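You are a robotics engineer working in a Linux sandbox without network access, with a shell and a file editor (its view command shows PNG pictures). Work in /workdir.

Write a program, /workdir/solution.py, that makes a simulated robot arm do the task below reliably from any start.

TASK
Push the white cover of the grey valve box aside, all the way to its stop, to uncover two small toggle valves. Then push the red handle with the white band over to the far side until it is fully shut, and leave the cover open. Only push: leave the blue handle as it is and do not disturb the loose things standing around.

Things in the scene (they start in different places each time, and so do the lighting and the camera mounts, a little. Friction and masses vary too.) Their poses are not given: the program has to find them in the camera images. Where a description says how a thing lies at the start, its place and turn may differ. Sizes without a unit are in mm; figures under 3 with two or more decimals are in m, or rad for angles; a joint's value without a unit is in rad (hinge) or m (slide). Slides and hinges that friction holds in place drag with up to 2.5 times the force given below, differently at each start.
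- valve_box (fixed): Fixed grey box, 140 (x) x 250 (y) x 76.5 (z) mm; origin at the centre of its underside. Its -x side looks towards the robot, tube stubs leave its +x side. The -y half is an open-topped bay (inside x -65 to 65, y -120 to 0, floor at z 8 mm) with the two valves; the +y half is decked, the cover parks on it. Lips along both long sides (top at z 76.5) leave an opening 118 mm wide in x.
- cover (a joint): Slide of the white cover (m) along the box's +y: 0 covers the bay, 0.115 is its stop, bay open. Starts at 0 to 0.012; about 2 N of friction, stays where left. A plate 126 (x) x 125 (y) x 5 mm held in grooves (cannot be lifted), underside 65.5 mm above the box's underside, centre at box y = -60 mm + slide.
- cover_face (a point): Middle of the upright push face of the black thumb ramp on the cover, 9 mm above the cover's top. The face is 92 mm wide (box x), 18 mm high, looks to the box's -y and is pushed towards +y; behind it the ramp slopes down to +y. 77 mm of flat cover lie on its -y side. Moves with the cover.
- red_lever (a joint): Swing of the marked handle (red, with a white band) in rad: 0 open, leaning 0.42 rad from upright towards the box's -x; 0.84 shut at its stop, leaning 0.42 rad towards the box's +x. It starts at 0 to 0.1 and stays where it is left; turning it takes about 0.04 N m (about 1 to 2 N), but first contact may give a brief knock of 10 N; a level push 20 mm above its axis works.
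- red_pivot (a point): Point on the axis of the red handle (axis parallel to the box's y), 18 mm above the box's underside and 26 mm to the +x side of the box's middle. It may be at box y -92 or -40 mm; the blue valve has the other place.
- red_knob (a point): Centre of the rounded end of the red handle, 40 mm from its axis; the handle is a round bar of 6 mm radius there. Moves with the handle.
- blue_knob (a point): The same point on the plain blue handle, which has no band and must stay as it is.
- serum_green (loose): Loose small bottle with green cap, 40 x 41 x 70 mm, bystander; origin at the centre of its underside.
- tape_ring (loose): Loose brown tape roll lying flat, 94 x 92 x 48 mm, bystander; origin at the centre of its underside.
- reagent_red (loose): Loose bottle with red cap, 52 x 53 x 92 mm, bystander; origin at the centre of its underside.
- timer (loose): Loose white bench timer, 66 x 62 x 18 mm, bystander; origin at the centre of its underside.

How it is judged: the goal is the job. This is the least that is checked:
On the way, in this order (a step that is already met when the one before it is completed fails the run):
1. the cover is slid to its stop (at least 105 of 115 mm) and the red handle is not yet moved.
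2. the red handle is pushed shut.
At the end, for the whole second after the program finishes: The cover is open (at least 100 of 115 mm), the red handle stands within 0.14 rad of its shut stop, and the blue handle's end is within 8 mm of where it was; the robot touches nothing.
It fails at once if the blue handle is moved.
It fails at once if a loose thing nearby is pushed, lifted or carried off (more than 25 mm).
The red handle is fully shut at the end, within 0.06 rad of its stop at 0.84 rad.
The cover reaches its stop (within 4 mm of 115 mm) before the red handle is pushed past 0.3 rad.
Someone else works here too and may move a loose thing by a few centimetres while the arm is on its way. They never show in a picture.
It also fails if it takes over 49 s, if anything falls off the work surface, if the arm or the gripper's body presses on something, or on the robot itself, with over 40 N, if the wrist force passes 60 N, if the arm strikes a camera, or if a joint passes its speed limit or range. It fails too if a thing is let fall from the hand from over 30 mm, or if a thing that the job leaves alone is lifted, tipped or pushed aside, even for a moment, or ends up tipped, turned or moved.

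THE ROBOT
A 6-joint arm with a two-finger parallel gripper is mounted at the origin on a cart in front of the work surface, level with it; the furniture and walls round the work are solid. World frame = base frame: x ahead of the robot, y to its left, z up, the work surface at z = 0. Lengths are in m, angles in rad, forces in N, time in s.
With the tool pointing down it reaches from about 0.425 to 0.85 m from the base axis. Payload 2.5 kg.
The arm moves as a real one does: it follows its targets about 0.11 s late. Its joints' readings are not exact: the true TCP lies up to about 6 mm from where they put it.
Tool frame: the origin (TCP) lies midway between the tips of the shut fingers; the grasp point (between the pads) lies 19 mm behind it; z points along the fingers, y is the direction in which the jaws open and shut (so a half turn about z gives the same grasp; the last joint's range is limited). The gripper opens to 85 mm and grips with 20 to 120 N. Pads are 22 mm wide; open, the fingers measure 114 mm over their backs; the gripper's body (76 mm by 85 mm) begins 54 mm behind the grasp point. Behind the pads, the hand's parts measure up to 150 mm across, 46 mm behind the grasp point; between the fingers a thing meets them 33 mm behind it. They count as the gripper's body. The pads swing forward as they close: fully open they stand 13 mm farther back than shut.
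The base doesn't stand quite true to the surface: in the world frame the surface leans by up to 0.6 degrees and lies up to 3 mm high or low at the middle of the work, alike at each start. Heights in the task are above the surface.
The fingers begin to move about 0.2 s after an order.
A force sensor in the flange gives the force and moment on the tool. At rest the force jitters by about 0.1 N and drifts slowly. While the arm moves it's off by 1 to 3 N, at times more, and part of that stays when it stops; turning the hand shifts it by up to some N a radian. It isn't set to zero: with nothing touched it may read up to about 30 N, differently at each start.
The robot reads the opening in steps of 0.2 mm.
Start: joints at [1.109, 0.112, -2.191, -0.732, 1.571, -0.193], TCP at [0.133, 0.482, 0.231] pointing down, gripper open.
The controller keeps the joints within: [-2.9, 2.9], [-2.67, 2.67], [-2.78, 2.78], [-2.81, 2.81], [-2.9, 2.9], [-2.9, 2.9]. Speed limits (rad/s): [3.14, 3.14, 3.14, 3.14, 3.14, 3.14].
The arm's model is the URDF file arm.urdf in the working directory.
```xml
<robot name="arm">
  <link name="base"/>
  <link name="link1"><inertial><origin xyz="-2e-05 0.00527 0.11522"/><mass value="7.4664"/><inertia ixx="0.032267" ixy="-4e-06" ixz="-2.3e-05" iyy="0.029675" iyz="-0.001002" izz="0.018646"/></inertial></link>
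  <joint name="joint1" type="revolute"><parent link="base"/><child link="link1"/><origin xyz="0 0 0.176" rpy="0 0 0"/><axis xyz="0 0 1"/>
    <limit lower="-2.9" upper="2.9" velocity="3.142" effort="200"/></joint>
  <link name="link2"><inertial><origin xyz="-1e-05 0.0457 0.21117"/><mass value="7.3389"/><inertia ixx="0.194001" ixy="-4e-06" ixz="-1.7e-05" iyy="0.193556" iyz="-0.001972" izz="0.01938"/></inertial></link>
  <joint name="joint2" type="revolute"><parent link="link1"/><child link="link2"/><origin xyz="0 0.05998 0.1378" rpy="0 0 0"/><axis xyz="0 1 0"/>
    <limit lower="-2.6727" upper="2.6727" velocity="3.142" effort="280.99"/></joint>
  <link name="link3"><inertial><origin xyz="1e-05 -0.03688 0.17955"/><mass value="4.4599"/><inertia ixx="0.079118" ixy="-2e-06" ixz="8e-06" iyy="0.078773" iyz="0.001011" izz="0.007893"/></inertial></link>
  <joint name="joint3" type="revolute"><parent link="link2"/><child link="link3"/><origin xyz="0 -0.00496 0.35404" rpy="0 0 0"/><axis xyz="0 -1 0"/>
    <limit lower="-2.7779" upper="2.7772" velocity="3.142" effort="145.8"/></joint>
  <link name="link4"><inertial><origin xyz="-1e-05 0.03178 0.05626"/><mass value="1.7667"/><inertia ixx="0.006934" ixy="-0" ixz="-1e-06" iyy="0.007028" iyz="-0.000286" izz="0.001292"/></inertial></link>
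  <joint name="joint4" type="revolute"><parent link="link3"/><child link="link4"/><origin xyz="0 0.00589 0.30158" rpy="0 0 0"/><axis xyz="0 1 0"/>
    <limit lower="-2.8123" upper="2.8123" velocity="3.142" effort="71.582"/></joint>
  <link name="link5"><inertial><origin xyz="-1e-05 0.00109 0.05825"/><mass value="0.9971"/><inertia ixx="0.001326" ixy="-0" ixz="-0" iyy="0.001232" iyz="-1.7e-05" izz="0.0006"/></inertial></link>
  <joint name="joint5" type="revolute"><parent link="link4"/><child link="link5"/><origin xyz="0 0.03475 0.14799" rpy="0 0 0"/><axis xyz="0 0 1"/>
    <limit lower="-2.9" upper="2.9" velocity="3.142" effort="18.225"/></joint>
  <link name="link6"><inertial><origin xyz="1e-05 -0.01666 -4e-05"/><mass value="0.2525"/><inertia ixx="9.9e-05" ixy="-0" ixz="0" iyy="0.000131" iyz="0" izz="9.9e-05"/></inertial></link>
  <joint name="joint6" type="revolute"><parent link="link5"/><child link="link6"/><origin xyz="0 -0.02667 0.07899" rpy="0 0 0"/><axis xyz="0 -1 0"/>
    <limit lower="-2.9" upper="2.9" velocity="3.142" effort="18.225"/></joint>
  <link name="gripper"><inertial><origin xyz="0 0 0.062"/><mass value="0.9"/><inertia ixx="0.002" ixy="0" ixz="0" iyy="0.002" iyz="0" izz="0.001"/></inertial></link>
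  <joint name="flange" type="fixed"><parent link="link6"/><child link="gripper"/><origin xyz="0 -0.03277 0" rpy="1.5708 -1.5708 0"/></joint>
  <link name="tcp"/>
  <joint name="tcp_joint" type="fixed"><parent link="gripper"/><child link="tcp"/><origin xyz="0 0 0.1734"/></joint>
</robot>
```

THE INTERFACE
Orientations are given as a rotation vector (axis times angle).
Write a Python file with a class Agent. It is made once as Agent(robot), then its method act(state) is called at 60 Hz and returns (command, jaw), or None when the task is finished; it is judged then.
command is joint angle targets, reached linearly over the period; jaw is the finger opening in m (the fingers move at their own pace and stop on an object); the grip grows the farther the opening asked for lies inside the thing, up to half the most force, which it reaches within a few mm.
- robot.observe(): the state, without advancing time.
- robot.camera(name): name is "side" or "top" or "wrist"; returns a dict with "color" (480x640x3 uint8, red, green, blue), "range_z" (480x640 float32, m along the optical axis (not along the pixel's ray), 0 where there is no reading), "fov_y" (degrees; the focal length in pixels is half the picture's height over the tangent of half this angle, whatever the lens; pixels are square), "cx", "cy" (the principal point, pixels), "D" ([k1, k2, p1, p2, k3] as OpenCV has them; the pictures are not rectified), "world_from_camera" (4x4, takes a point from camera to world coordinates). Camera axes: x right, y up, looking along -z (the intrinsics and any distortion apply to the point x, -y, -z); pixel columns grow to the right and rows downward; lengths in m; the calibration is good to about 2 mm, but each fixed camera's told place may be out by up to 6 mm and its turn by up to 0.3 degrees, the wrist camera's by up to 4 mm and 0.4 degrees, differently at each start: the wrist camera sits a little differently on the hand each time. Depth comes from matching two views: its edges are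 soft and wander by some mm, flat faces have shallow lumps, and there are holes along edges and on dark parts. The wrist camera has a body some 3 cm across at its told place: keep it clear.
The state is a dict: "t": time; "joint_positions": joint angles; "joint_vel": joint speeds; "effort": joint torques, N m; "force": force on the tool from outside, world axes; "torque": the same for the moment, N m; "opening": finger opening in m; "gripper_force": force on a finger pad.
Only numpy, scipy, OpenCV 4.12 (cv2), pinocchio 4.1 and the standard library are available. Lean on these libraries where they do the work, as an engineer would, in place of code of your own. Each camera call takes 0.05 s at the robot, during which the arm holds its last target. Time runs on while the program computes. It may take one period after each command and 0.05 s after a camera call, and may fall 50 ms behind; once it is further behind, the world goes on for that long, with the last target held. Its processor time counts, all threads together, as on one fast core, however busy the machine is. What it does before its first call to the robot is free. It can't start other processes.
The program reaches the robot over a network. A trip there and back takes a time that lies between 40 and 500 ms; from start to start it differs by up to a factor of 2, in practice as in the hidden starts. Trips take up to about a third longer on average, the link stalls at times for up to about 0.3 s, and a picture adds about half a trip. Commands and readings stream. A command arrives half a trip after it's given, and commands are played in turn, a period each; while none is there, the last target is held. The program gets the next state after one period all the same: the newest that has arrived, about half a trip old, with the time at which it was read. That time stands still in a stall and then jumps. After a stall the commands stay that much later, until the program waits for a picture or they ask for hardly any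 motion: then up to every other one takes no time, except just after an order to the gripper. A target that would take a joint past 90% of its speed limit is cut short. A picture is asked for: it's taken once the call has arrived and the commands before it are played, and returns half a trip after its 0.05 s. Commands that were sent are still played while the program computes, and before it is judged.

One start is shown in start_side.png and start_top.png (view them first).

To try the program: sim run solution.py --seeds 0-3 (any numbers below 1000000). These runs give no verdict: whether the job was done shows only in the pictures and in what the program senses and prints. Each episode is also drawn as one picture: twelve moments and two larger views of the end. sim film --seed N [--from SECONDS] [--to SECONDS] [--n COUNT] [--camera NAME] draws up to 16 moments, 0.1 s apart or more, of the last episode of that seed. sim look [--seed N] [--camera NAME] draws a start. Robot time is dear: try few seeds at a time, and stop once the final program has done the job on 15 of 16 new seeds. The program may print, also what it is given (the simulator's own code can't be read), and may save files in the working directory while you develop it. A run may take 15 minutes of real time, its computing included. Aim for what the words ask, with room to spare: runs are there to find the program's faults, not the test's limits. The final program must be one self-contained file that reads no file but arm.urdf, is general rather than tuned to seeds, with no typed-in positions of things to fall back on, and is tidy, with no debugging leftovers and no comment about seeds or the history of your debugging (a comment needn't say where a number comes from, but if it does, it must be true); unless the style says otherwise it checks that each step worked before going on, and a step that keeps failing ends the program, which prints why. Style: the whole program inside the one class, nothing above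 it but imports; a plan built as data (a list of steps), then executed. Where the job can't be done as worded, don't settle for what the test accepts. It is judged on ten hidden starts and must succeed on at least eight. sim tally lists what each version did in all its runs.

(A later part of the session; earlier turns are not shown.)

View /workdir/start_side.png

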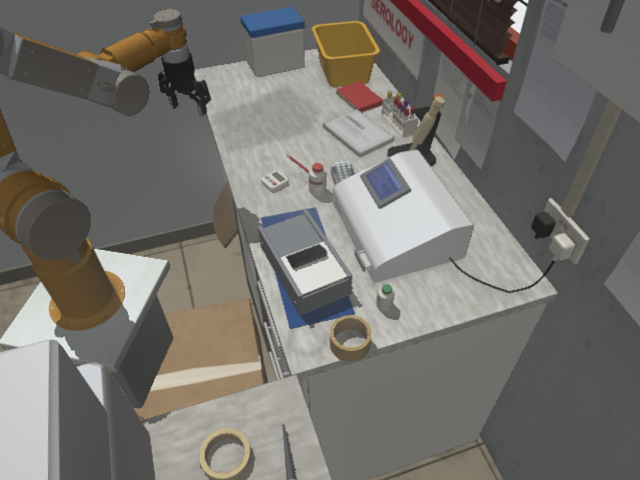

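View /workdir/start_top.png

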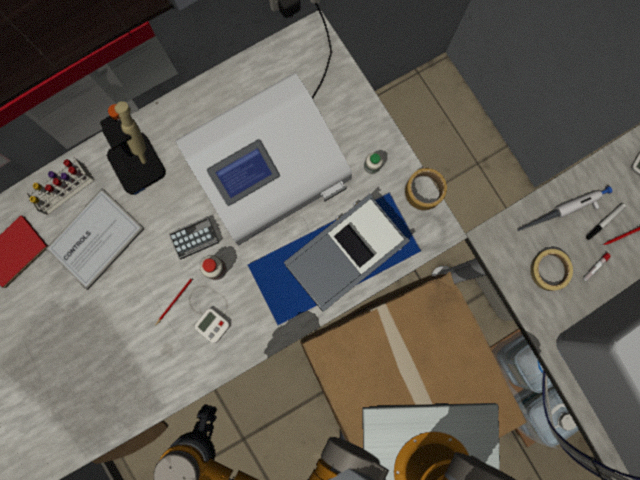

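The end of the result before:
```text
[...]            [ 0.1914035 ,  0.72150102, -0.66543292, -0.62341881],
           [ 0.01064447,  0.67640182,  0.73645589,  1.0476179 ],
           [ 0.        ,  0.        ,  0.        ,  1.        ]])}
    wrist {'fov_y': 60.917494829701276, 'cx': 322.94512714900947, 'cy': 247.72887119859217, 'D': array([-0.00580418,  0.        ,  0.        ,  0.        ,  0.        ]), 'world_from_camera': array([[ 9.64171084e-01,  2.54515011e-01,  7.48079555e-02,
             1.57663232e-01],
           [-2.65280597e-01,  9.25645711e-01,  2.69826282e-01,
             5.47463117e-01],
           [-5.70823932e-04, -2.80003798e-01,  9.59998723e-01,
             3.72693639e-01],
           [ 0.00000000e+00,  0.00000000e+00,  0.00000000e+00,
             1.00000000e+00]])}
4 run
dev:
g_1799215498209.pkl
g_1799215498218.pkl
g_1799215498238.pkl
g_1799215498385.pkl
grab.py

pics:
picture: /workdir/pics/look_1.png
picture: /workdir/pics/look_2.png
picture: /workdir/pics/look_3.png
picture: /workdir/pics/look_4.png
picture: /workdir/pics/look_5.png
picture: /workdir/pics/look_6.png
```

```bash
cd /workdir; cat > dev/m.py <<'E'
import cv2,numpy as np,glob,pickle
ims=[cv2.imread(f'pics/look_{i}.png') for i in range(1,7)]
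print(ims[0].shape)
ims=[cv2.resize(i,(640,480)) for i in ims]
cv2.imwrite('dev/a.png',np.vstack([np.hstack(ims[:3]),np.hstack(ims[3:])]))
rows=[]
for f in sorted(glob.glob('dev/g_*'))[:3]:
    d=pickle.load(open(f,'rb'))
    c=d['top']; z=c['range_z']
    rows.append(np.hstack([c['color'][...,::-1],cv2.applyColorMap(np.clip((z-1.15)/.35*255,0,255).astype('u1'),cv2.COLORMAP_TURBO),d['wrist']['color'][...,::-1]]))
cv2.imwrite('dev/b.png',np.vstack(rows))
E
python dev/m.py
```

View /workdir/dev/a.png

View /workdir/dev/b.png

```text
(480, 640, 3)
```

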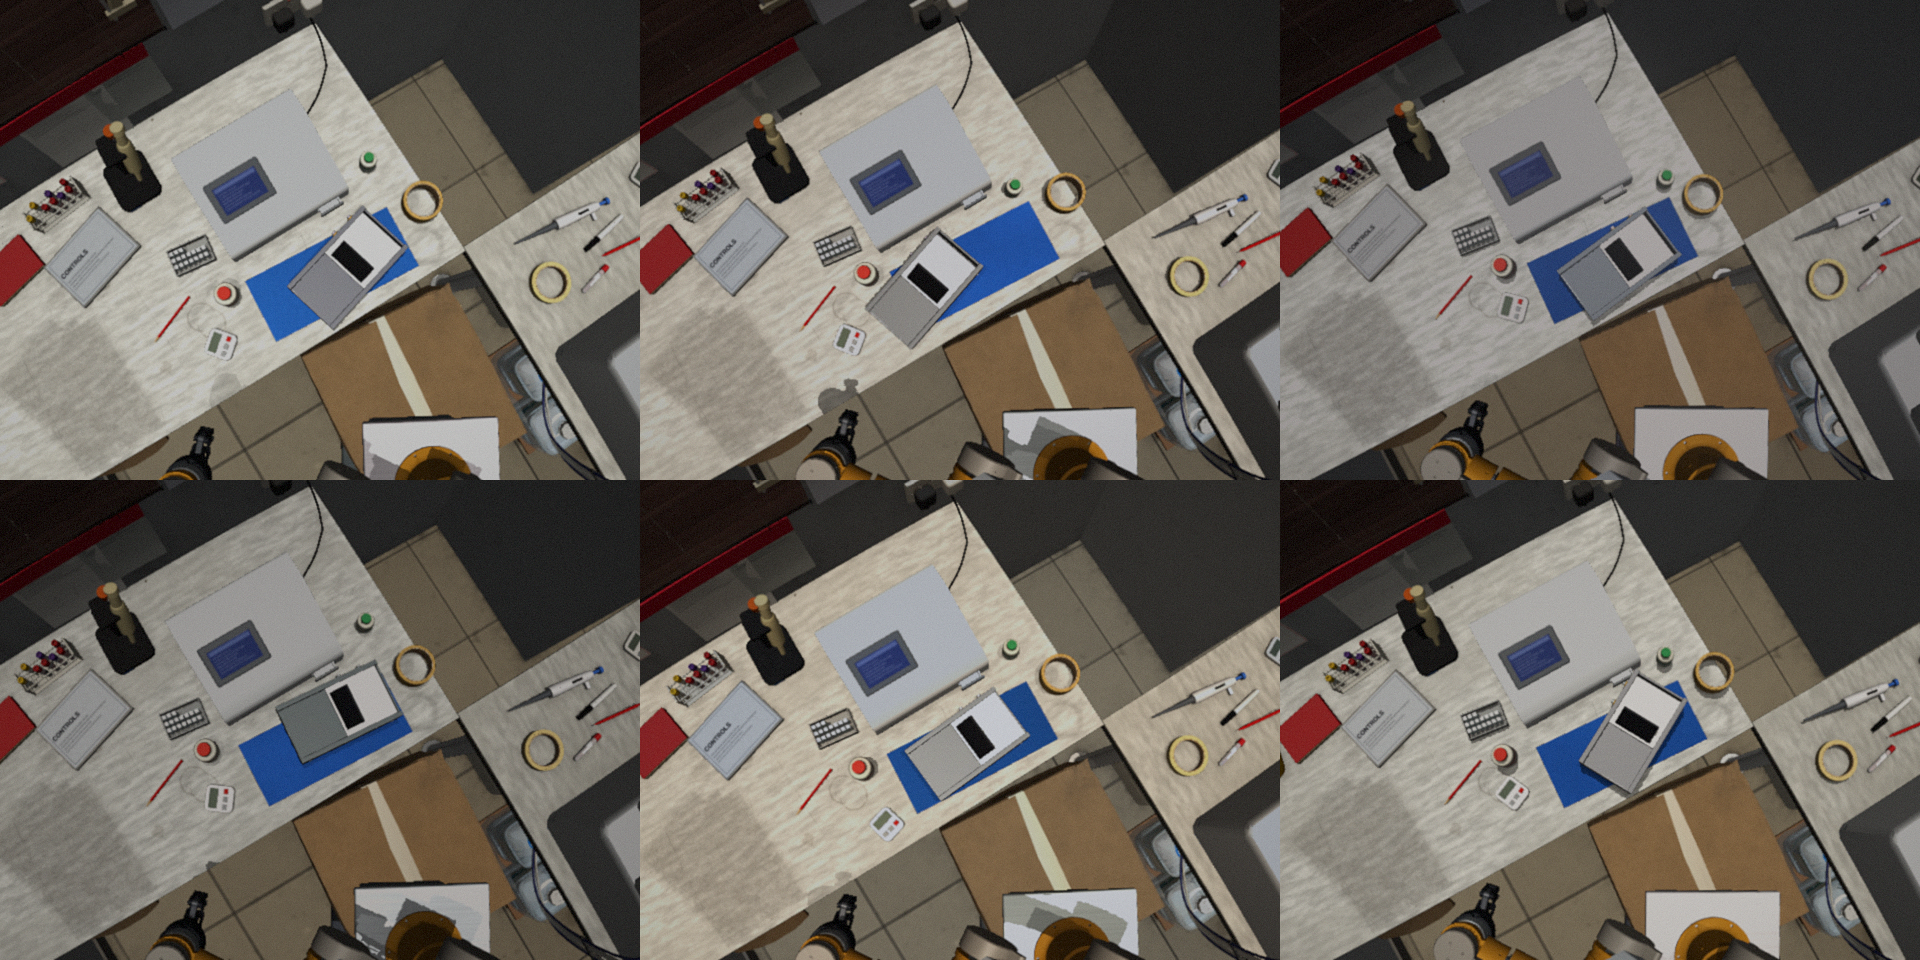

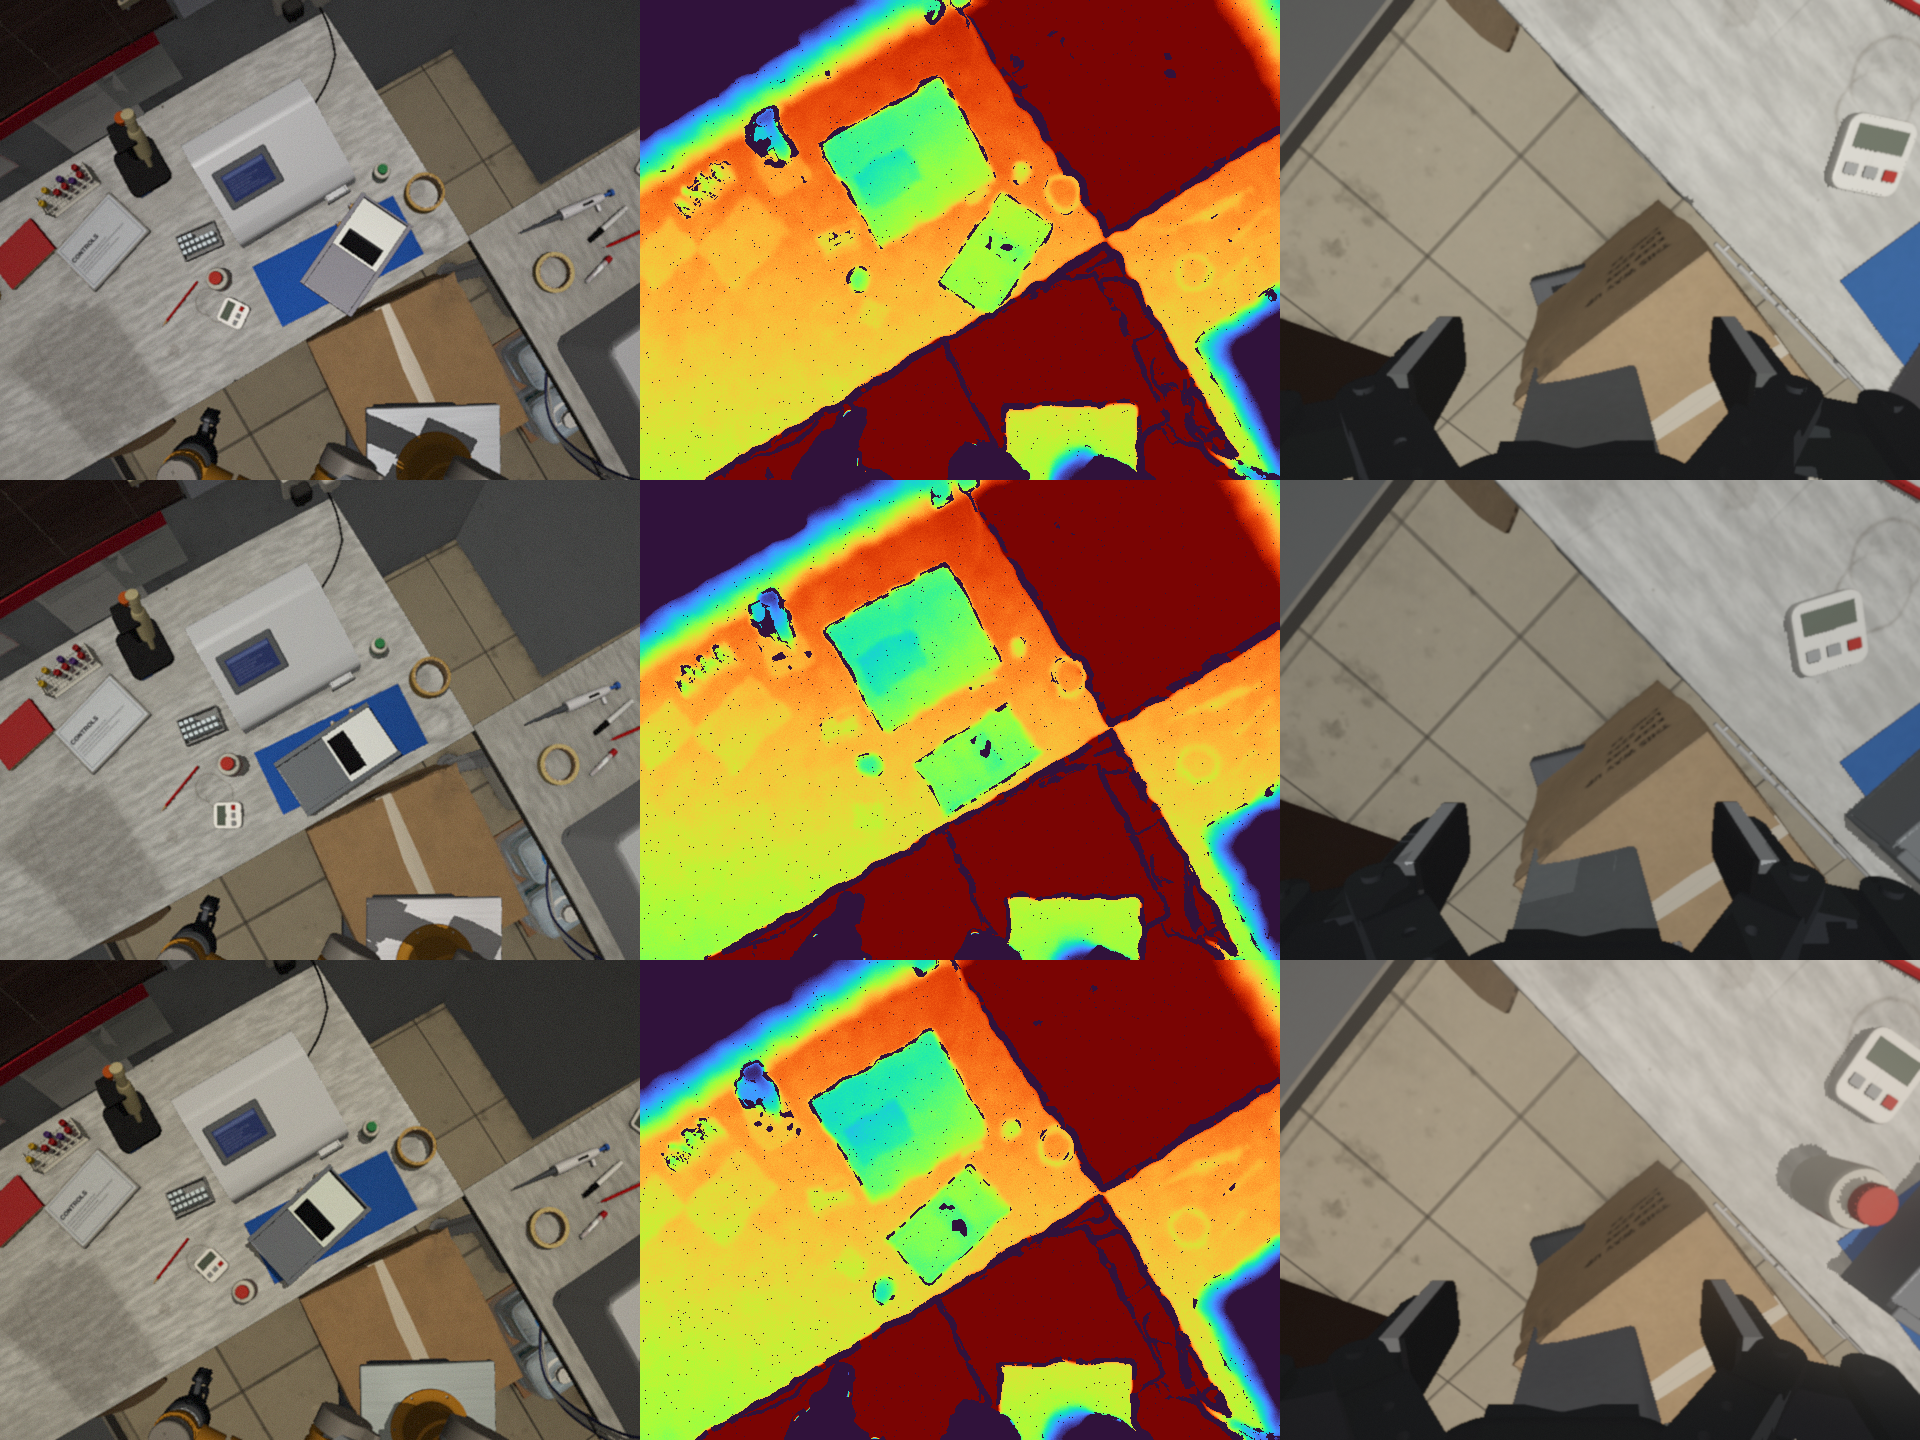

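```bash
cd /workdir; cat > dev/base.py <<'E'
import cv2
import numpy as np
import pinocchio as pin

class Base:
    DT=1/60
    def __init__(self, robot):
        cv2.setNumThreads(1)
        self.robot=robot
        self.model=pin.buildModelFromUrdf("arm.urdf"); self.data=self.model.createData()
        self.tcp=self.model.getFrameId("tcp")
        self.runner=None
    def act(self,state):
        self.state=state
        if self.runner is None:
            self.q=np.array(state['joint_positions']); self.runner=self.run()
        try: next(self.runner)
        except StopIteration: return None
        return self.q,0.0
    def fk(self,q):
        pin.framesForwardKinematics(self.model,self.data,np.asarray(q)); return self.data.oMf[self.tcp].copy()
    def ik(self,pose,q):
        q=q.copy()
        for _ in range(100):
            e=pin.log6(self.fk(q).actInv(pose)).vector
            if np.linalg.norm(e)<1e-6: return q
            J=pin.computeFrameJacobian(self.model,self.data,q,self.tcp)
            d=np.linalg.solve(J.T@J+1e-6*np.eye(6),J.T@e)
            q+=d*min(1,.3/np.abs(d).max())
        raise RuntimeError('ik')
    @staticmethod
    def K(s):
        f=240/np.tan(np.radians(s['fov_y'])/2)
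        return np.array([[f,0,s['cx']],[0,f,s['cy']],[0,0,1]])
    def project(self,s,P):
        T=s['world_from_camera']; c=(P-T[:3,3])@T[:3,:3]*[1,-1,-1]
        return cv2.projectPoints(c.reshape(-1,3),np.zeros(3),np.zeros(3),self.K(s),s['D'])[0].reshape(P.shape[:-1]+(2,))
    def cloud(self,s):
        uv=np.dstack(np.meshgrid(np.arange(640.),np.arange(480.)))
        n=cv2.undistortPoints(uv.reshape(-1,1,2),self.K(s),s['D']).reshape(480,640,2)
        z=np.where(s['range_z']>0,s['range_z'],np.nan)
        c=np.dstack([n[...,0]*z,-n[...,1]*z,-z]); T=s['world_from_camera']
        return c@T[:3,:3].T+T[:3,3]
    def on_plane(self,s,uv,z):
        n=cv2.undistortPoints(np.asarray(uv,float).reshape(-1,1,2),self.K(s),s['D']).reshape(-1,2)
        T=s['world_from_camera']; r=np.c_[n[:,0],-n[:,1],-np.ones(len(n))]@T[:3,:3].T
        return T[:3,3]+r*((z-T[2,3])/r[:,2:])
    def coarse(self,s):
        g=cv2.GaussianBlur(s['color'].max(2),(3,3),0); H=self.cloud(s)[...,2]
        out=[]
        def patch(box,img,xr,yr):
            P=np.array([[x,y,.07] for x in np.linspace(*xr,9) for y in np.linspace(*yr,9)])
            uv=self.project(s,P@box.rotation.T+box.translation).round().astype(int)
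            return img[uv[:,1].clip(0,479),uv[:,0].clip(0,639)]
        for th in (35,55,80):
            for c in cv2.findContours((g<th).astype('u1'),cv2.RETR_LIST,cv2.CHAIN_APPROX_NONE)[0]:
                if not 300<cv2.contourArea(c)<2000: continue
                P=self.on_plane(s,c,.08)[:,:2]
                (cx,cy),(w,h),a=cv2.minAreaRect(P.astype('f4'))
                if w<h: w,h,a=h,w,a+90
                if not(.08<w<.11 and .03<h<.06): continue
                for yaw in np.radians([a,a+180]):
                    R=pin.rpy.rpyToMatrix(0,0,yaw)
                    box=pin.SE3(R,np.array([cx,cy,0])-R@[0,-.018,0])
                    top=np.mean(np.abs(patch(box,H,(-.055,.055),(-.11,.11))-.072)<.02)
                    wh=np.median(patch(box,g,(-.045,.045),(-.1,-.055)))
                    out.append((top,wh,w,h,th,np.degrees(yaw)%360,box))
        out.sort(key=lambda o:-o[0])
        return out
    def pose(self,p):
        R=np.array([[0,1,0],[1,0,0],[0,0,-1.]])@np.diag([self.sg,self.sg,1])
        return self.box*pin.SE3(R,np.array(p,float))
    def movej(self,q1,T):
        q0=self.q.copy(); n=int(T*60)
        for i in range(1,n+1):
            u=i/n; self.q=q0+(q1-q0)*u**3*(10-15*u+6*u*u); yield
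    def movel(self,p,T,lin=False):
        a=self.fk(self.q); b=self.pose(p); n=int(T*60)
        for i in range(1,n+1):
            u=i/n; self.q=self.ik(pin.SE3.Interpolate(a,b,u if lin else u**3*(10-15*u+6*u*u)),self.q); yield
    def wait(self,T):
        for i in range(int(T*60)): yield
E
cat > dev/t.py <<'E'
import sys,glob,pickle; sys.path.insert(0,'dev')
from base import *
np.set_printoptions(precision=4,suppress=True,linewidth=200)
b=Base(None)
for f in sorted(glob.glob('dev/g_*')):
    d=pickle.load(open(f,'rb')); o=b.coarse(d['top'])
    for k in o: print(np.array(k[:6]),k[6].translation)
    b.box=o[0][6]; q=d['state']['joint_positions']
    print(b.fk(q).inverse().homogeneous@d['wrist']['world_from_camera'])
    for b.sg in(1,-1): print(b.ik(b.pose([0,0,.16]),q), b.ik(b.pose([-.02,-.092,.04]),q))
    P=(b.cloud(d['top'])-b.box.translation)@b.box.rotation
    print([round(float(np.percentile(P[(abs(P[...,0]-x)<.005)&(abs(P[...,1])<.1)][:,2],95)),3) for x in np.arange(0,.35,.02)])
E
python dev/t.py
```

```text
[  0.9259 214.       0.0872   0.0386  55.      54.5637] [0.5088 0.1761 0.    ]
[  0.9259 214.       0.0889   0.0408  80.      54.7887] [0.5085 0.1758 0.    ]
[  0.9136 214.       0.0855   0.0365  35.      54.7846] [0.5083 0.1762 0.    ]
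[  0.8025 142.       0.0855   0.0365  35.     234.7846] [0.5377 0.1554 0.    ]
[  0.8025 142.       0.0872   0.0386  55.     234.5637] [0.5381 0.1552 0.    ]
[  0.8025 142.       0.0889   0.0408  80.     234.7887] [0.538 0.155 0.   ]
[[ 0.0002  0.9613  0.2756  0.0701]
 [ 1.     -0.0001 -0.0004  0.0067]
 [-0.0004  0.2756 -0.9613 -0.1428]
 [ 0.      0.      0.      1.    ]]
[ 0.1545  0.3848 -2.1581 -0.972   1.5708 -2.3686] [ 0.0188  0.8023 -2.0274 -1.2589  1.5708 -2.5043]
[ 0.1545  0.3848 -2.1581 -0.972   1.5708  0.773 ] [ 0.0188  0.8023 -2.0274 -1.2589  1.5708  0.6373]
[0.094, 0.09, 0.09, 0.085, 0.04, 0.026, 0.056, 0.086, 0.095, 0.103, 0.106, 0.111, 0.127, 0.137, 0.148, 0.157, 0.156, 0.154]
[  0.9753 205.       0.086    0.0376  35.      33.6648] [0.4771 0.2268 0.    ]
[  0.963  205.       0.0885   0.0395  55.      33.6669] [0.4773 0.2266 0.    ]
[  0.963  205.       0.0897   0.0419  80.      33.6713] [0.4773 0.2266 0.    ]
[  0.716  104.       0.0885   0.0395  55.     213.6669] [0.4973 0.1966 0.    ]
[  0.716  104.       0.0897   0.0419  80.     213.6713] [0.4973 0.1966 0.    ]
[  0.7037 105.       0.086    0.0376  35.     213.6648] [0.4971 0.1968 0.    ]
[  0.1358  60.       0.0951   0.0521  55.     118.6316] [0.6954 0.976  0.    ]
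[  0.1235 147.       0.0951   0.0521  55.     298.6316] [0.727  0.9933 0.    ]
[[ 0.0002  0.9613  0.2756  0.0701]
 [ 1.     -0.0001 -0.0004  0.0067]
 [-0.0003  0.2756 -0.9613 -0.1428]
 [ 0.      0.      0.      1.    ]]
[ 0.2617  0.3651 -2.1929 -0.9872  1.5708 -1.8967] [ 0.0842  0.7609 -2.2133 -1.4034  1.5708 -2.0742]
[ 0.2617  0.3651 -2.1929 -0.9872  1.5708  1.2449] [ 0.0842  0.7609 -2.2133 -1.4034  1.5708  1.0674]
[0.082, 0.087, 0.087, 0.078, 0.037, 0.008, 0.006, 0.04, 0.071, 0.087, 0.095, 0.102, 0.125, 0.134, 0.145, 0.152, 0.15, 0.14]
[  0.9506 195.       0.0868   0.0369  35.      41.3264] [0.4715 0.2806 0.    ]
[  0.9506 195.       0.0899   0.0408  80.      41.6875] [0.4716 0.2804 0.    ]
[  0.9383 195.       0.0871   0.0393  55.      41.5192] [0.4714 0.2806 0.    ]
[  0.7778  99.       0.0868   0.0369  35.     221.3264] [0.4953 0.2536 0.    ]
[  0.7778  99.       0.0871   0.0393  55.     221.5192] [0.4953 0.2537 0.    ]
[  0.7778  99.       0.0899   0.0408  80.     221.6875] [0.4956 0.2535 0.    ]
[  0.0617 141.       0.1092   0.0483  80.      30.7319] [ 0.23  -0.188  0.   ]
[  0.0247 108.       0.1092   0.0483  80.     210.7319] [ 0.2484 -0.2189  0.    ]
[[ 0.0002  0.9613  0.2756  0.0701]
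 [ 1.     -0.0001 -0.0004  0.0067]
 [-0.0003  0.2756 -0.9613 -0.1428]
 [ 0.      0.      0.      1.    ]]
[ 0.3616  0.4047 -2.1223 -0.9562  1.5708 -1.9305] [ 0.1925  0.7775 -2.1288 -1.3355  1.5708 -2.0995]
[ 0.3616  0.4047 -2.1223 -0.9562  1.5708  1.2111] [ 0.1925  0.7775 -2.1288 -1.3355  1.5708  1.042 ]
[0.085, 0.081, 0.082, 0.075, 0.029, 0.004, 0.046, 0.079, 0.087, 0.094, 0.115, 0.125, 0.138, 0.146, 0.15, 0.139, 0.136, 0.141]
[  1.     209.       0.0861   0.038   35.      40.2435] [0.5476 0.1696 0.    ]
[  1.     209.       0.0903   0.0438  80.      42.7223] [0.5463 0.1684 0.    ]
[  0.9877 209.       0.0886   0.0411  55.      40.5877] [0.5474 0.1693 0.    ]
[  0.8025 105.       0.0861   0.038   35.     220.2435] [0.5709 0.1422 0.    ]
[  0.8025 105.       0.0886   0.0411  55.     220.5877] [0.5708 0.142  0.    ]
[  0.8025 105.       0.0903   0.0438  80.     222.7223] [0.5707 0.142  0.    ]
[ 0.0988 54.      0.0921  0.0547 80.     42.7725] [0.8237 0.7227 0.    ]
[  0.0864  28.       0.0921   0.0547  80.     222.7725] [0.8482 0.6963 0.    ]
[  0.0617 165.       0.1041   0.0593  80.     294.9633] [0.5595 0.5373 0.    ]
[  0.0494 166.       0.1041   0.0593  80.     114.9633] [0.5269 0.5221 0.    ]
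[[ 0.0002  0.9613  0.2756  0.0701]
 [ 1.     -0.0001 -0.0004  0.0067]
 [-0.0003  0.2756 -0.9613 -0.1428]
 [ 0.      0.      0.      1.    ]]
[ 0.1328  0.4526 -2.035  -0.9168  1.5708 -2.1404] [-0.0155  0.8189 -1.9677 -1.2158  1.5708 -2.2887]
[ 0.1328  0.4526 -2.035  -0.9168  1.5708  1.0012] [-0.0155  0.8189 -1.9677 -1.2158  1.5708  0.8529]
[0.09, 0.088, 0.08, 0.075, 0.039, 0.031, 0.064, 0.081, 0.09, 0.098, 0.106, 0.116, 0.129, 0.139, 0.146, 0.147, 0.137, 0.14]
```

```bash
cd /workdir; cat dev/base.py > dev/e1.py; cat >> dev/e1.py <<'E'
import pickle,time
class Agent(Base):
    sg=-1
    def run(self):
        top=self.robot.camera('top'); self.box=self.coarse(top)[0][6]
        d={'top':top,'box':self.box.homogeneous,'shots':[]}
        yield from self.movej(self.ik(self.pose([0,.04,.2]),self.q),2.5)
        for p in ([0,.04,.2],[0,.02,.13],[0,-.075,.115]):
            yield from self.movel(p,1); yield from self.wait(.4)
            s=self.robot.camera('wrist'); s['q']=self.q.copy(); s['st']=self.robot.observe(); d['shots'].append(s)
        pickle.dump(d,open('dev/e1_%d.pkl'%(self.box.translation[1]*1e4),'wb'))
E
sim run dev/e1.py --seeds 0-2
cat > dev/m.py <<'E'
import cv2,numpy as np,glob,pickle
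rows=[]
for f in sorted(glob.glob('dev/e1_*')):
    d=pickle.load(open(f,'rb'))
    rows.append(np.hstack([s['color'][...,::-1] for s in d['shots']]))
    for s in d['shots']: print(s['q']-s['st']['joint_positions'],s['st']['force'])
rows.append(np.hstack([cv2.applyColorMap(np.clip((s['range_z']-.1)/.25*255,0,255).astype('u1'),cv2.COLORMAP_TURBO) for s in d['shots']]))
cv2.imwrite('dev/b.png',np.vstack(rows))
E
python dev/m.py
```

View /workdir/dev/b.png

```text
seed 0: ran (8.51 s)
  peaks (forces smoothed over 0.04 s; joint_speed as a share of its limit): {'wrist_N': 0.77, 'joint_speed': 0.36}
seed 1: ran (8.48 s)
  peaks (forces smoothed over 0.04 s; joint_speed as a share of its limit): {'wrist_N': 1.89, 'joint_speed': 0.35}
seed 2: ran (8.62 s)
  peaks (forces smoothed over 0.04 s; joint_speed as a share of its limit): {'wrist_N': 0.73, 'joint_speed': 0.3}
seed 0 drawn, picture: /workdir/pics/film_7_0.png
seed 1 drawn, picture: /workdir/pics/film_7_1.png
seed 2 drawn, picture: /workdir/pics/film_7_2.png
3 run
[ 3.16357209e-06  6.22137386e-05  2.66508448e-05  9.75350145e-09
 -9.52894201e-06 -2.75137580e-05] [ -1.89567671  -4.89294258 -18.23879433]
[-5.60811355e-05  2.08504908e-04 -1.22483948e-04  5.21621880e-05
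 -4.85655999e-06 -4.29784507e-05] [ -2.85913047  -4.79150474 -17.7452087 ]
[-4.83936996e-04  1.83155259e-04  1.27045748e-04  2.97389119e-05
 -1.17952311e-05  4.41388898e-05] [ -3.33195846  -4.56525332 -17.8366277 ]
[ 1.33786031e-05 -1.73518340e-06 -1.51333637e-04  4.17759726e-08
 -1.50111901e-05 -2.37814017e-05] [  8.37554085   4.61588991 -21.60225703]
[-5.02611854e-05  8.82445187e-05 -1.26804172e-04 -3.17611730e-06
 -1.48682611e-05 -5.46762623e-05] [  8.62246816   4.52876152 -21.1300776 ]
[-4.65460154e-04  1.47910261e-04  6.63823185e-05  4.28106673e-05
 -3.44579993e-06  5.05530200e-05] [  7.64892839   5.45793786 -21.64874291]
[ 1.21755915e-05 -2.56882942e-04 -2.64945460e-05  1.42232134e-05
 -1.48965647e-05 -2.47657588e-05] [-3.65250051 -8.58968492 -6.00516891]
[-4.12929899e-05  1.35054324e-04 -1.50670284e-04  1.95141224e-05
 -8.96152107e-06 -5.15631536e-05] [-2.83433175 -9.41952615 -4.80436126]
[-4.83370533e-04  1.54047317e-04  2.02621166e-04  3.13115570e-04
 -5.25435155e-06  5.29221181e-05] [-2.77199434 -9.82836408 -5.43057714]
```

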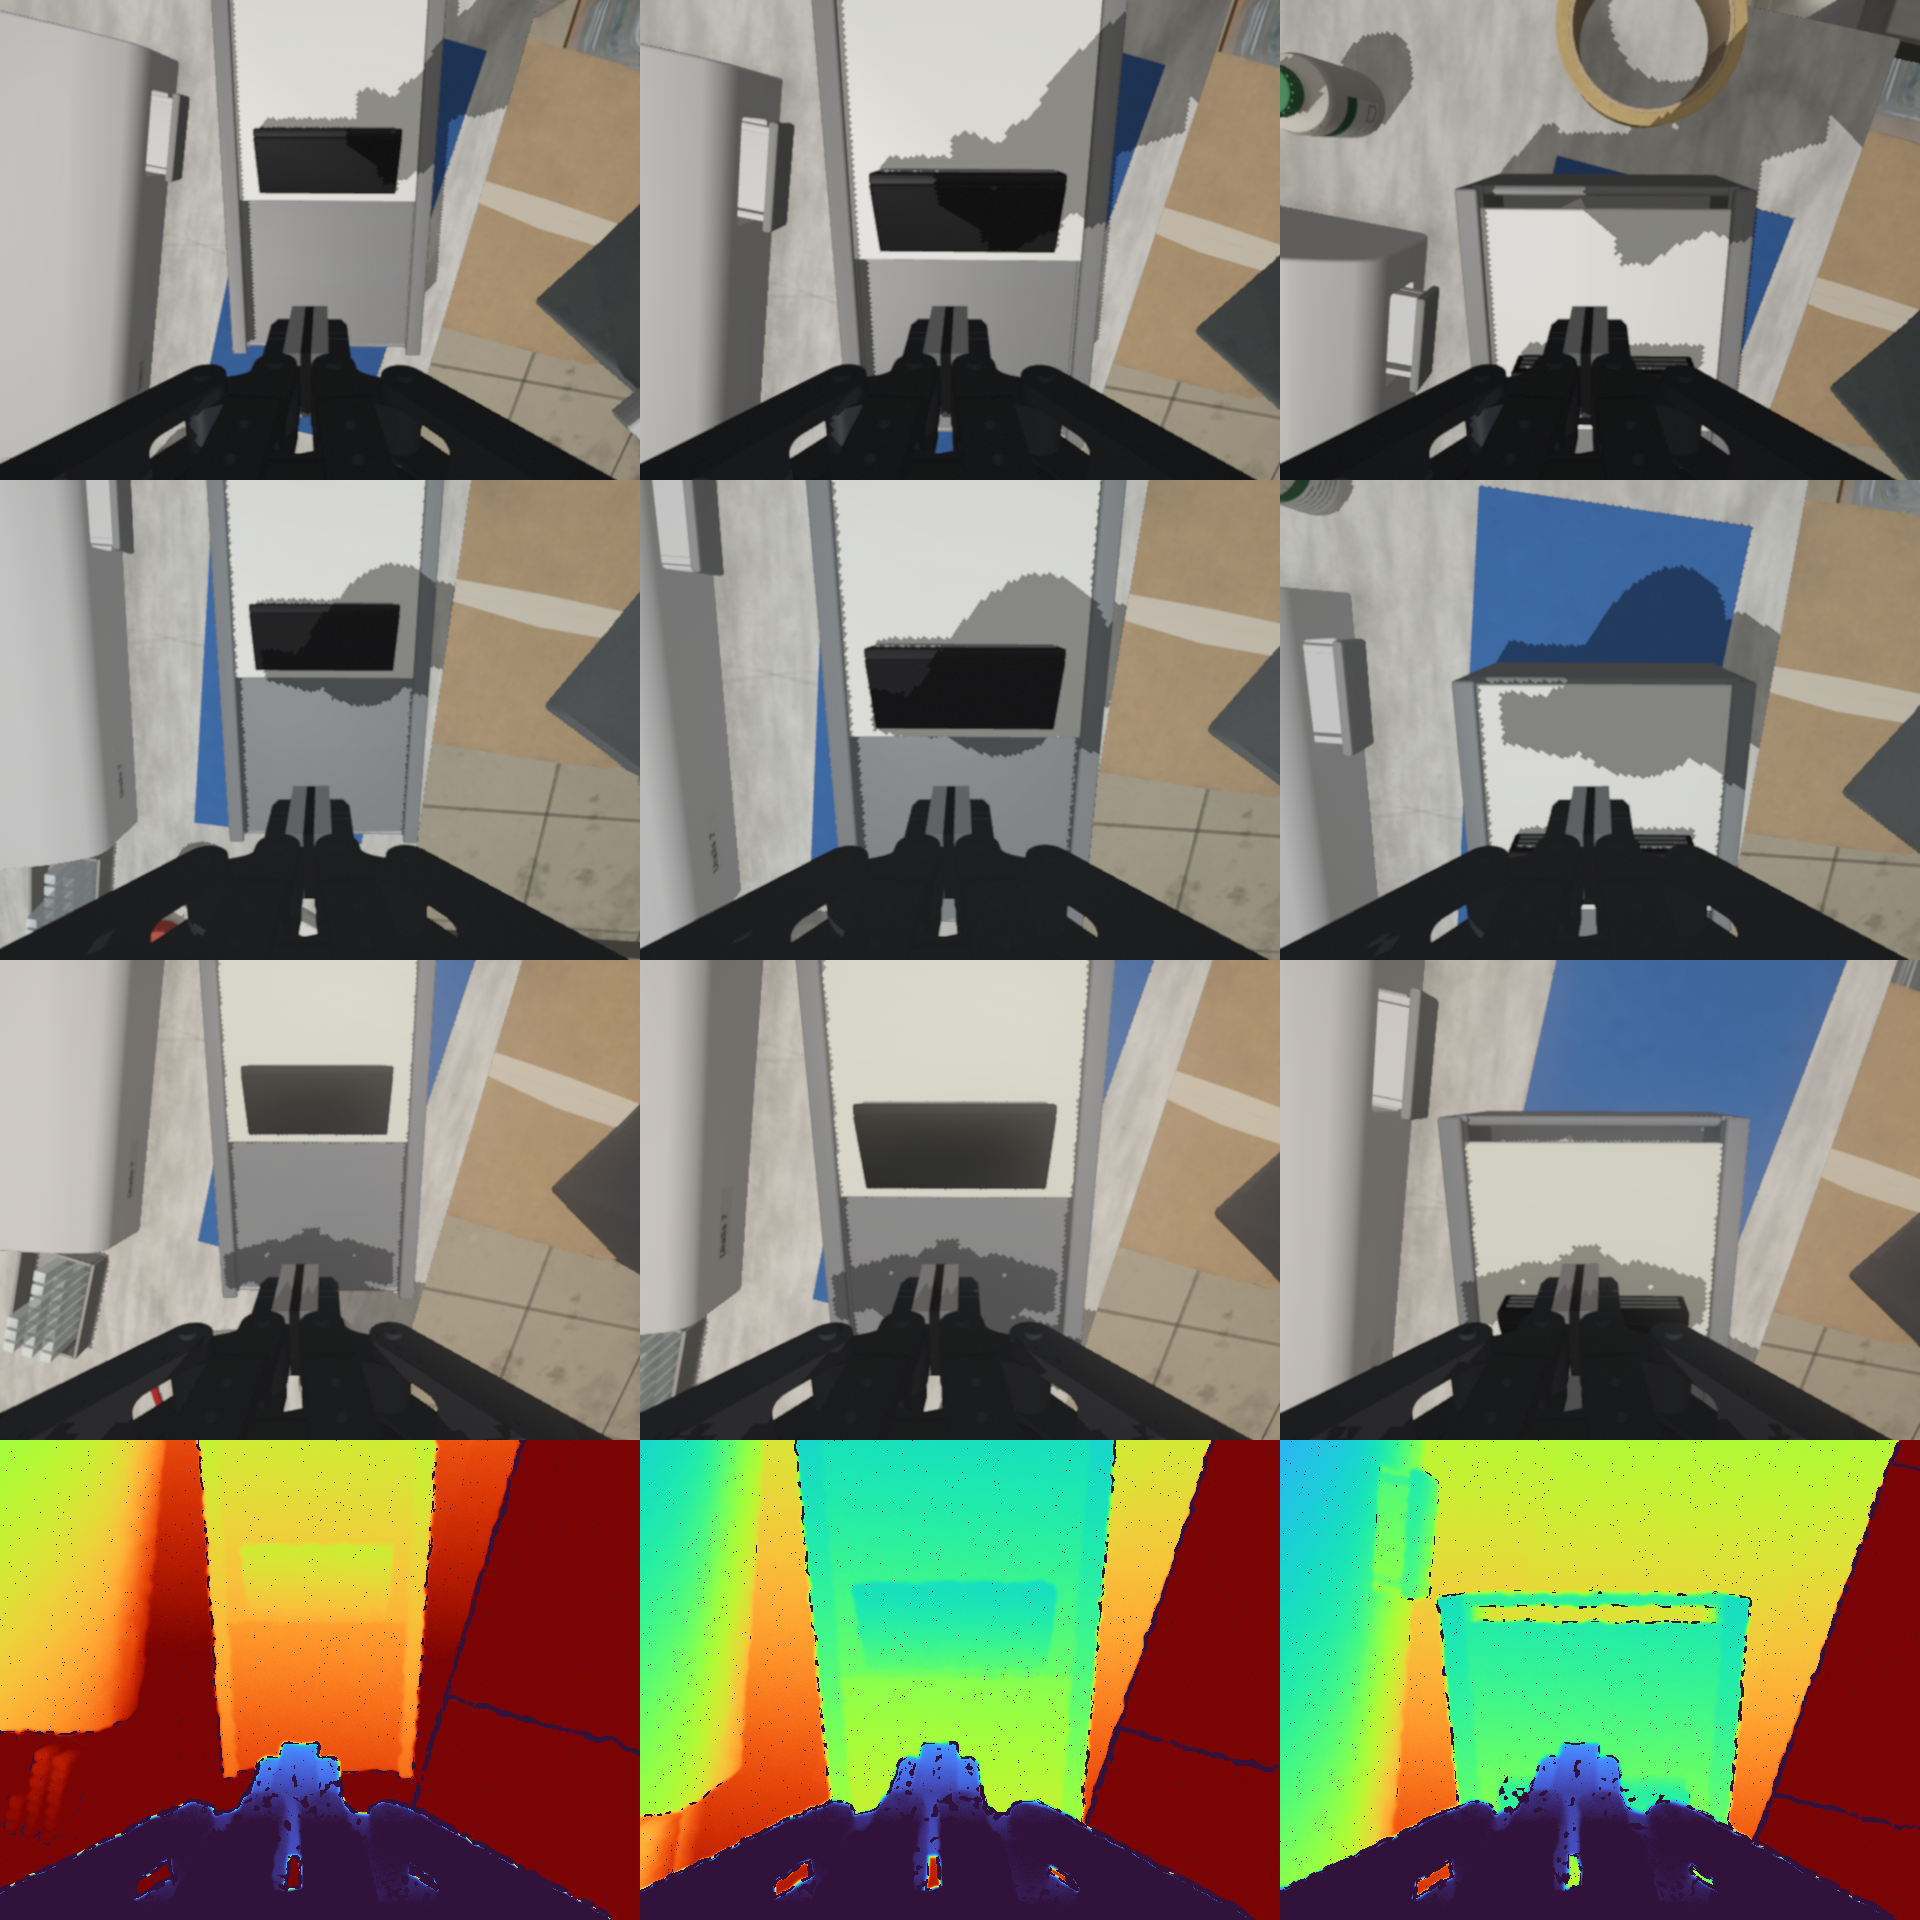

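```bash
cd /workdir; cat > dev/t.py <<'E'
import sys,glob,pickle; sys.path.insert(0,'dev')
from base import *
np.set_printoptions(precision=1,suppress=True,linewidth=200)
b=Base(None); crops=[]
for f in sorted(glob.glob('dev/e1_*')):
    d=pickle.load(open(f,'rb')); B=pin.SE3(d['box']); print(f)
    for s in d['shots']:
        W=b.cloud(s); P=(W-B.translation)@B.rotation*1e3; x,y,z=P.transpose(2,0,1)
        m=(abs(x)<45)&(y>-100)&(y<-55); zc=np.median(z[m])
        print(' cover z %.1f sd %.1f'%(zc,z[m].std()),'lip',np.nanmedian(z[(abs(abs(x)-65)<6)&(z>zc+3)&(z<100)]).round(1))
        g=s['color'].max(2); m=(abs(x)<35)&(y>-30)&(y<-10)&(z<100)
        if m.sum()>2000:
            dk=((g<95)&(cv2.dilate(((abs(x)<52)&(y>-52)&(y<8)&(z<100)).astype('u1'),np.ones((5,5)))>0)).astype('u1')
            c=max(cv2.findContours(dk,0,1)[0],key=cv2.contourArea); c=cv2.approxPolyDP(c,6,True)[:,0]
            for p in c: print('   ',p,((b.on_plane(s,p,(zc+(18 if p[1]<c[:,1].mean() else 0))/1e3)-B.translation)@B.rotation*1e3))
    print(' yprof',np.array([np.nanmedian(z[(abs(x)<45)&(abs(y-k)<.5)&(z>30)]) for k in range(-134,-100)]))
    print(' xprof',np.array([np.nanmedian(z[(abs(y+85)<20)&(abs(x-k)<.5)&(z>30)]) for k in range(50,80)]))
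    T=b.fk(s['q']); F=(W-T.translation)@T.rotation*1e3
    print(' tip px',b.project(s,np.array([T.act(np.array([.011,k,0])) for k in(-.0075,0,.0075)])).ravel(), s['st']['opening'])
    for zz in range(-50,8,4):
        m=(abs(F[...,2]-zz)<2)&(abs(F[...,0])<30)&(abs(F[...,1])<50)
        if m.sum()>10: print('   ',zz,m.sum(),np.median(F[m][:,0]).round(1),np.percentile(F[m][:,1],[2,98]))
    crops.append(np.vstack([cv2.resize(s['color'][280:380,250:370,::-1],None,fx=5,fy=5,interpolation=0),cv2.resize(cv2.applyColorMap(np.clip((s['range_z'][280:380,250:370]-.1)/.08*255,0,255).astype('u1'),cv2.COLORMAP_TURBO),None,fx=5,fy=5,interpolation=0)]))
cv2.imwrite('dev/b.png',np.hstack(crops))
E
python dev/t.py 2>/dev/null
```

View /workdir/dev/b.png

```text
dev/e1_1696.pkl
 cover z 65.9 sd 0.9 lip 72.5
    [254 129] [[ 35.2 -31.1  83.9]]
    [260 191] [[35.9  9.3 65.9]]
    [393 191] [[-54.4   9.2  65.9]]
    [399 129] [[-53.2 -31.1  83.9]]
 cover z 65.8 sd 0.8 lip 72.7
    [230 174] [[ 36.  -31.   83.8]]
    [241 249] [[36.7 10.  65.8]]
    [413 249] [[-54.3  10.   65.8]]
    [422 172] [[-52.  -32.   83.8]]
 cover z 171.4 sd 52.4 lip nan
 yprof [ nan  nan  nan  nan  nan  nan  nan  nan  nan  nan  nan  nan  nan  nan 44.7 50.  58.2 58.6 57.9 55.4 51.1 46.8 41.3 33.7 31.9 63.7 64.  64.9 65.2 65.3 65.3 65.3 65.3 65.3]
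 xprof [180.3  68.2  70.4  70.9  71.   70.7  70.6  70.6  70.6  70.6  70.2  68.7  66.8  64.5  62.2  59.8  57.8 171.6  52.9  49.9  47.   43.9  43.1  39.4  34.6  32.8  32.6  30.2   nan   nan]
 tip px [285.2 293.4 305.2 293.4 325.1 293.4] 0.0
    -50 2077 8.5 [-33.4  35.2]
    -46 1433 8.3 [-33.9  35. ]
    -42 706 6.5 [-36.4  36.9]
    -38 994 3.1 [-27.6  33.5]
    -34 428 7.6 [-35.8  41.8]
    -30 412 7.5 [-37.7  31.4]
    -26 447 7.3 [-29.1  21.1]
    -22 457 6.9 [-25.2  16.4]
    -18 407 5.2 [-11.9  20.1]
    -14 392 4.4 [-13.4  27.6]
    -10 287 4.7 [-13.6  22. ]
    -6 126 6.6 [-17.   29.3]
    -2 72 1.7 [-33.1  40.1]
    2 44 -1.1 [-42.1  40.8]
    6 52 -6.9 [-36.4  45.1]
dev/e1_2268.pkl
 cover z 66.7 sd 0.8 lip 73.0
    [250 125] [[ 37.5 -33.5  84.7]]
    [256 188] [[38.5  7.1 66.7]]
    [389 190] [[-51.4   8.4  66.7]]
    [398 124] [[-52.2 -34.1  84.7]]
 cover z 67.1 sd 0.7 lip 73.5
    [225 169] [[ 37.8 -33.4  85.1]]
    [236 247] [[38.9  8.5 67.1]]
    [413 247] [[-53.9   8.5  67.1]]
    [423 168] [[-52.1 -33.9  85.1]]
 cover z 172.1 sd 51.9 lip nan
 yprof [ nan  nan  nan  nan  nan  nan  nan  nan  nan  nan  nan  nan  nan  nan  nan  nan  nan  nan  nan 52.2 49.4 58.8 60.7 63.9 66.4 66.7 66.8 66.8 66.8 66.9 66.9 67.  66.9 67. ]
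 xprof [67.6 67.1 68.1 71.1 72.6 72.7 72.7 72.7 72.7 72.7 72.5 72.3 71.3 69.4 67.5 65.2 63.3 61.5 57.9 55.5 52.9 49.7 47.6 43.4 42.8 40.9 38.6 36.1 33.3 30.6]
 tip px [285.1 293.3 305.1 293.4 325.  293.4] 0.0
    -50 1962 8.5 [-32.7  36.7]
    -46 1338 8.6 [-34.1  38. ]
    -42 616 4.4 [-37.3  39.4]
    -38 961 4.5 [-35.1  38.9]
    -34 430 7.8 [-39.6  40.6]
    -30 491 7.6 [-38.1  27.6]
    -26 539 6.4 [-25.4  23.8]
    -22 473 5.0 [-12.2  30.4]
    -18 431 6.3 [-12.8  18.4]
    -14 304 7.7 [-12.8  17. ]
    -10 236 7.7 [-14.3  21.5]
    -6 107 5.7 [-39.3  27.3]
    -2 81 1.1 [-29.4  35.1]
    2 53 -1.3 [-30.1  43. ]
    6 56 -11.0 [-46.   44.1]
dev/e1_2805.pkl
 cover z 69.0 sd 0.8 lip 75.4
    [242 108] [[ 41.2 -43.1  87. ]]
    [250 173] [[41.5 -3.1 69. ]]
    [385 173] [[-48.   -3.1  69. ]]
    [390 107] [[-46.6 -43.7  87. ]]
 cover z 68.7 sd 0.8 lip 75.2
    [214 145] [[ 41.6 -44.   86.7]]
    [228 227] [[42.1 -2.6 68.7]]
    [404 227] [[-48.3  -2.6  68.7]]
    [412 145] [[-46.1 -44.   86.7]]
 cover z 173.2 sd 51.0 lip nan
 yprof [48.4 57.7 61.4 61.2 59.8 55.  47.2 36.9 32.1  nan  nan  nan 65.  66.3 67.4 68.  68.2 68.4 68.3 68.2 68.2 68.2 68.2 68.3 68.4 68.3 68.3 68.3 68.3 68.3 68.2 68.3 68.4 68.3]
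 xprof [190.7 188.1 109.3  68.8  68.3  68.   68.5  71.7  73.5  73.7  73.7  73.7  73.7  73.7  73.7  73.5  72.4  70.6  68.4  66.9  64.1  62.7  60.   57.   55.   53.7  50.3  47.4  45.8  43.2]
 tip px [285.3 293.3 305.2 293.3 325.1 293.3] 0.0
    -50 2069 9.9 [-35.5  32.8]
    -46 1255 9.7 [-37.9  33.9]
    -42 625 5.6 [-39.   35.3]
    -38 872 6.4 [-29.3  28.2]
    -34 436 8.9 [-35.6  34.5]
    -30 486 7.9 [-29.1  29.6]
    -26 501 6.6 [-26.4  17.7]
    -22 456 6.1 [-32.9  17.1]
    -18 400 7.0 [-15.7  12.3]
    -14 361 6.3 [-15.9  19.5]
    -10 241 8.9 [-38.8  26.9]
    -6 104 4.2 [-20.9  34.4]
    -2 76 2.1 [-27.8  36.5]
    2 72 -0.7 [-39.1  43.2]
    6 54 -1.6 [-43.3  37.3]
```

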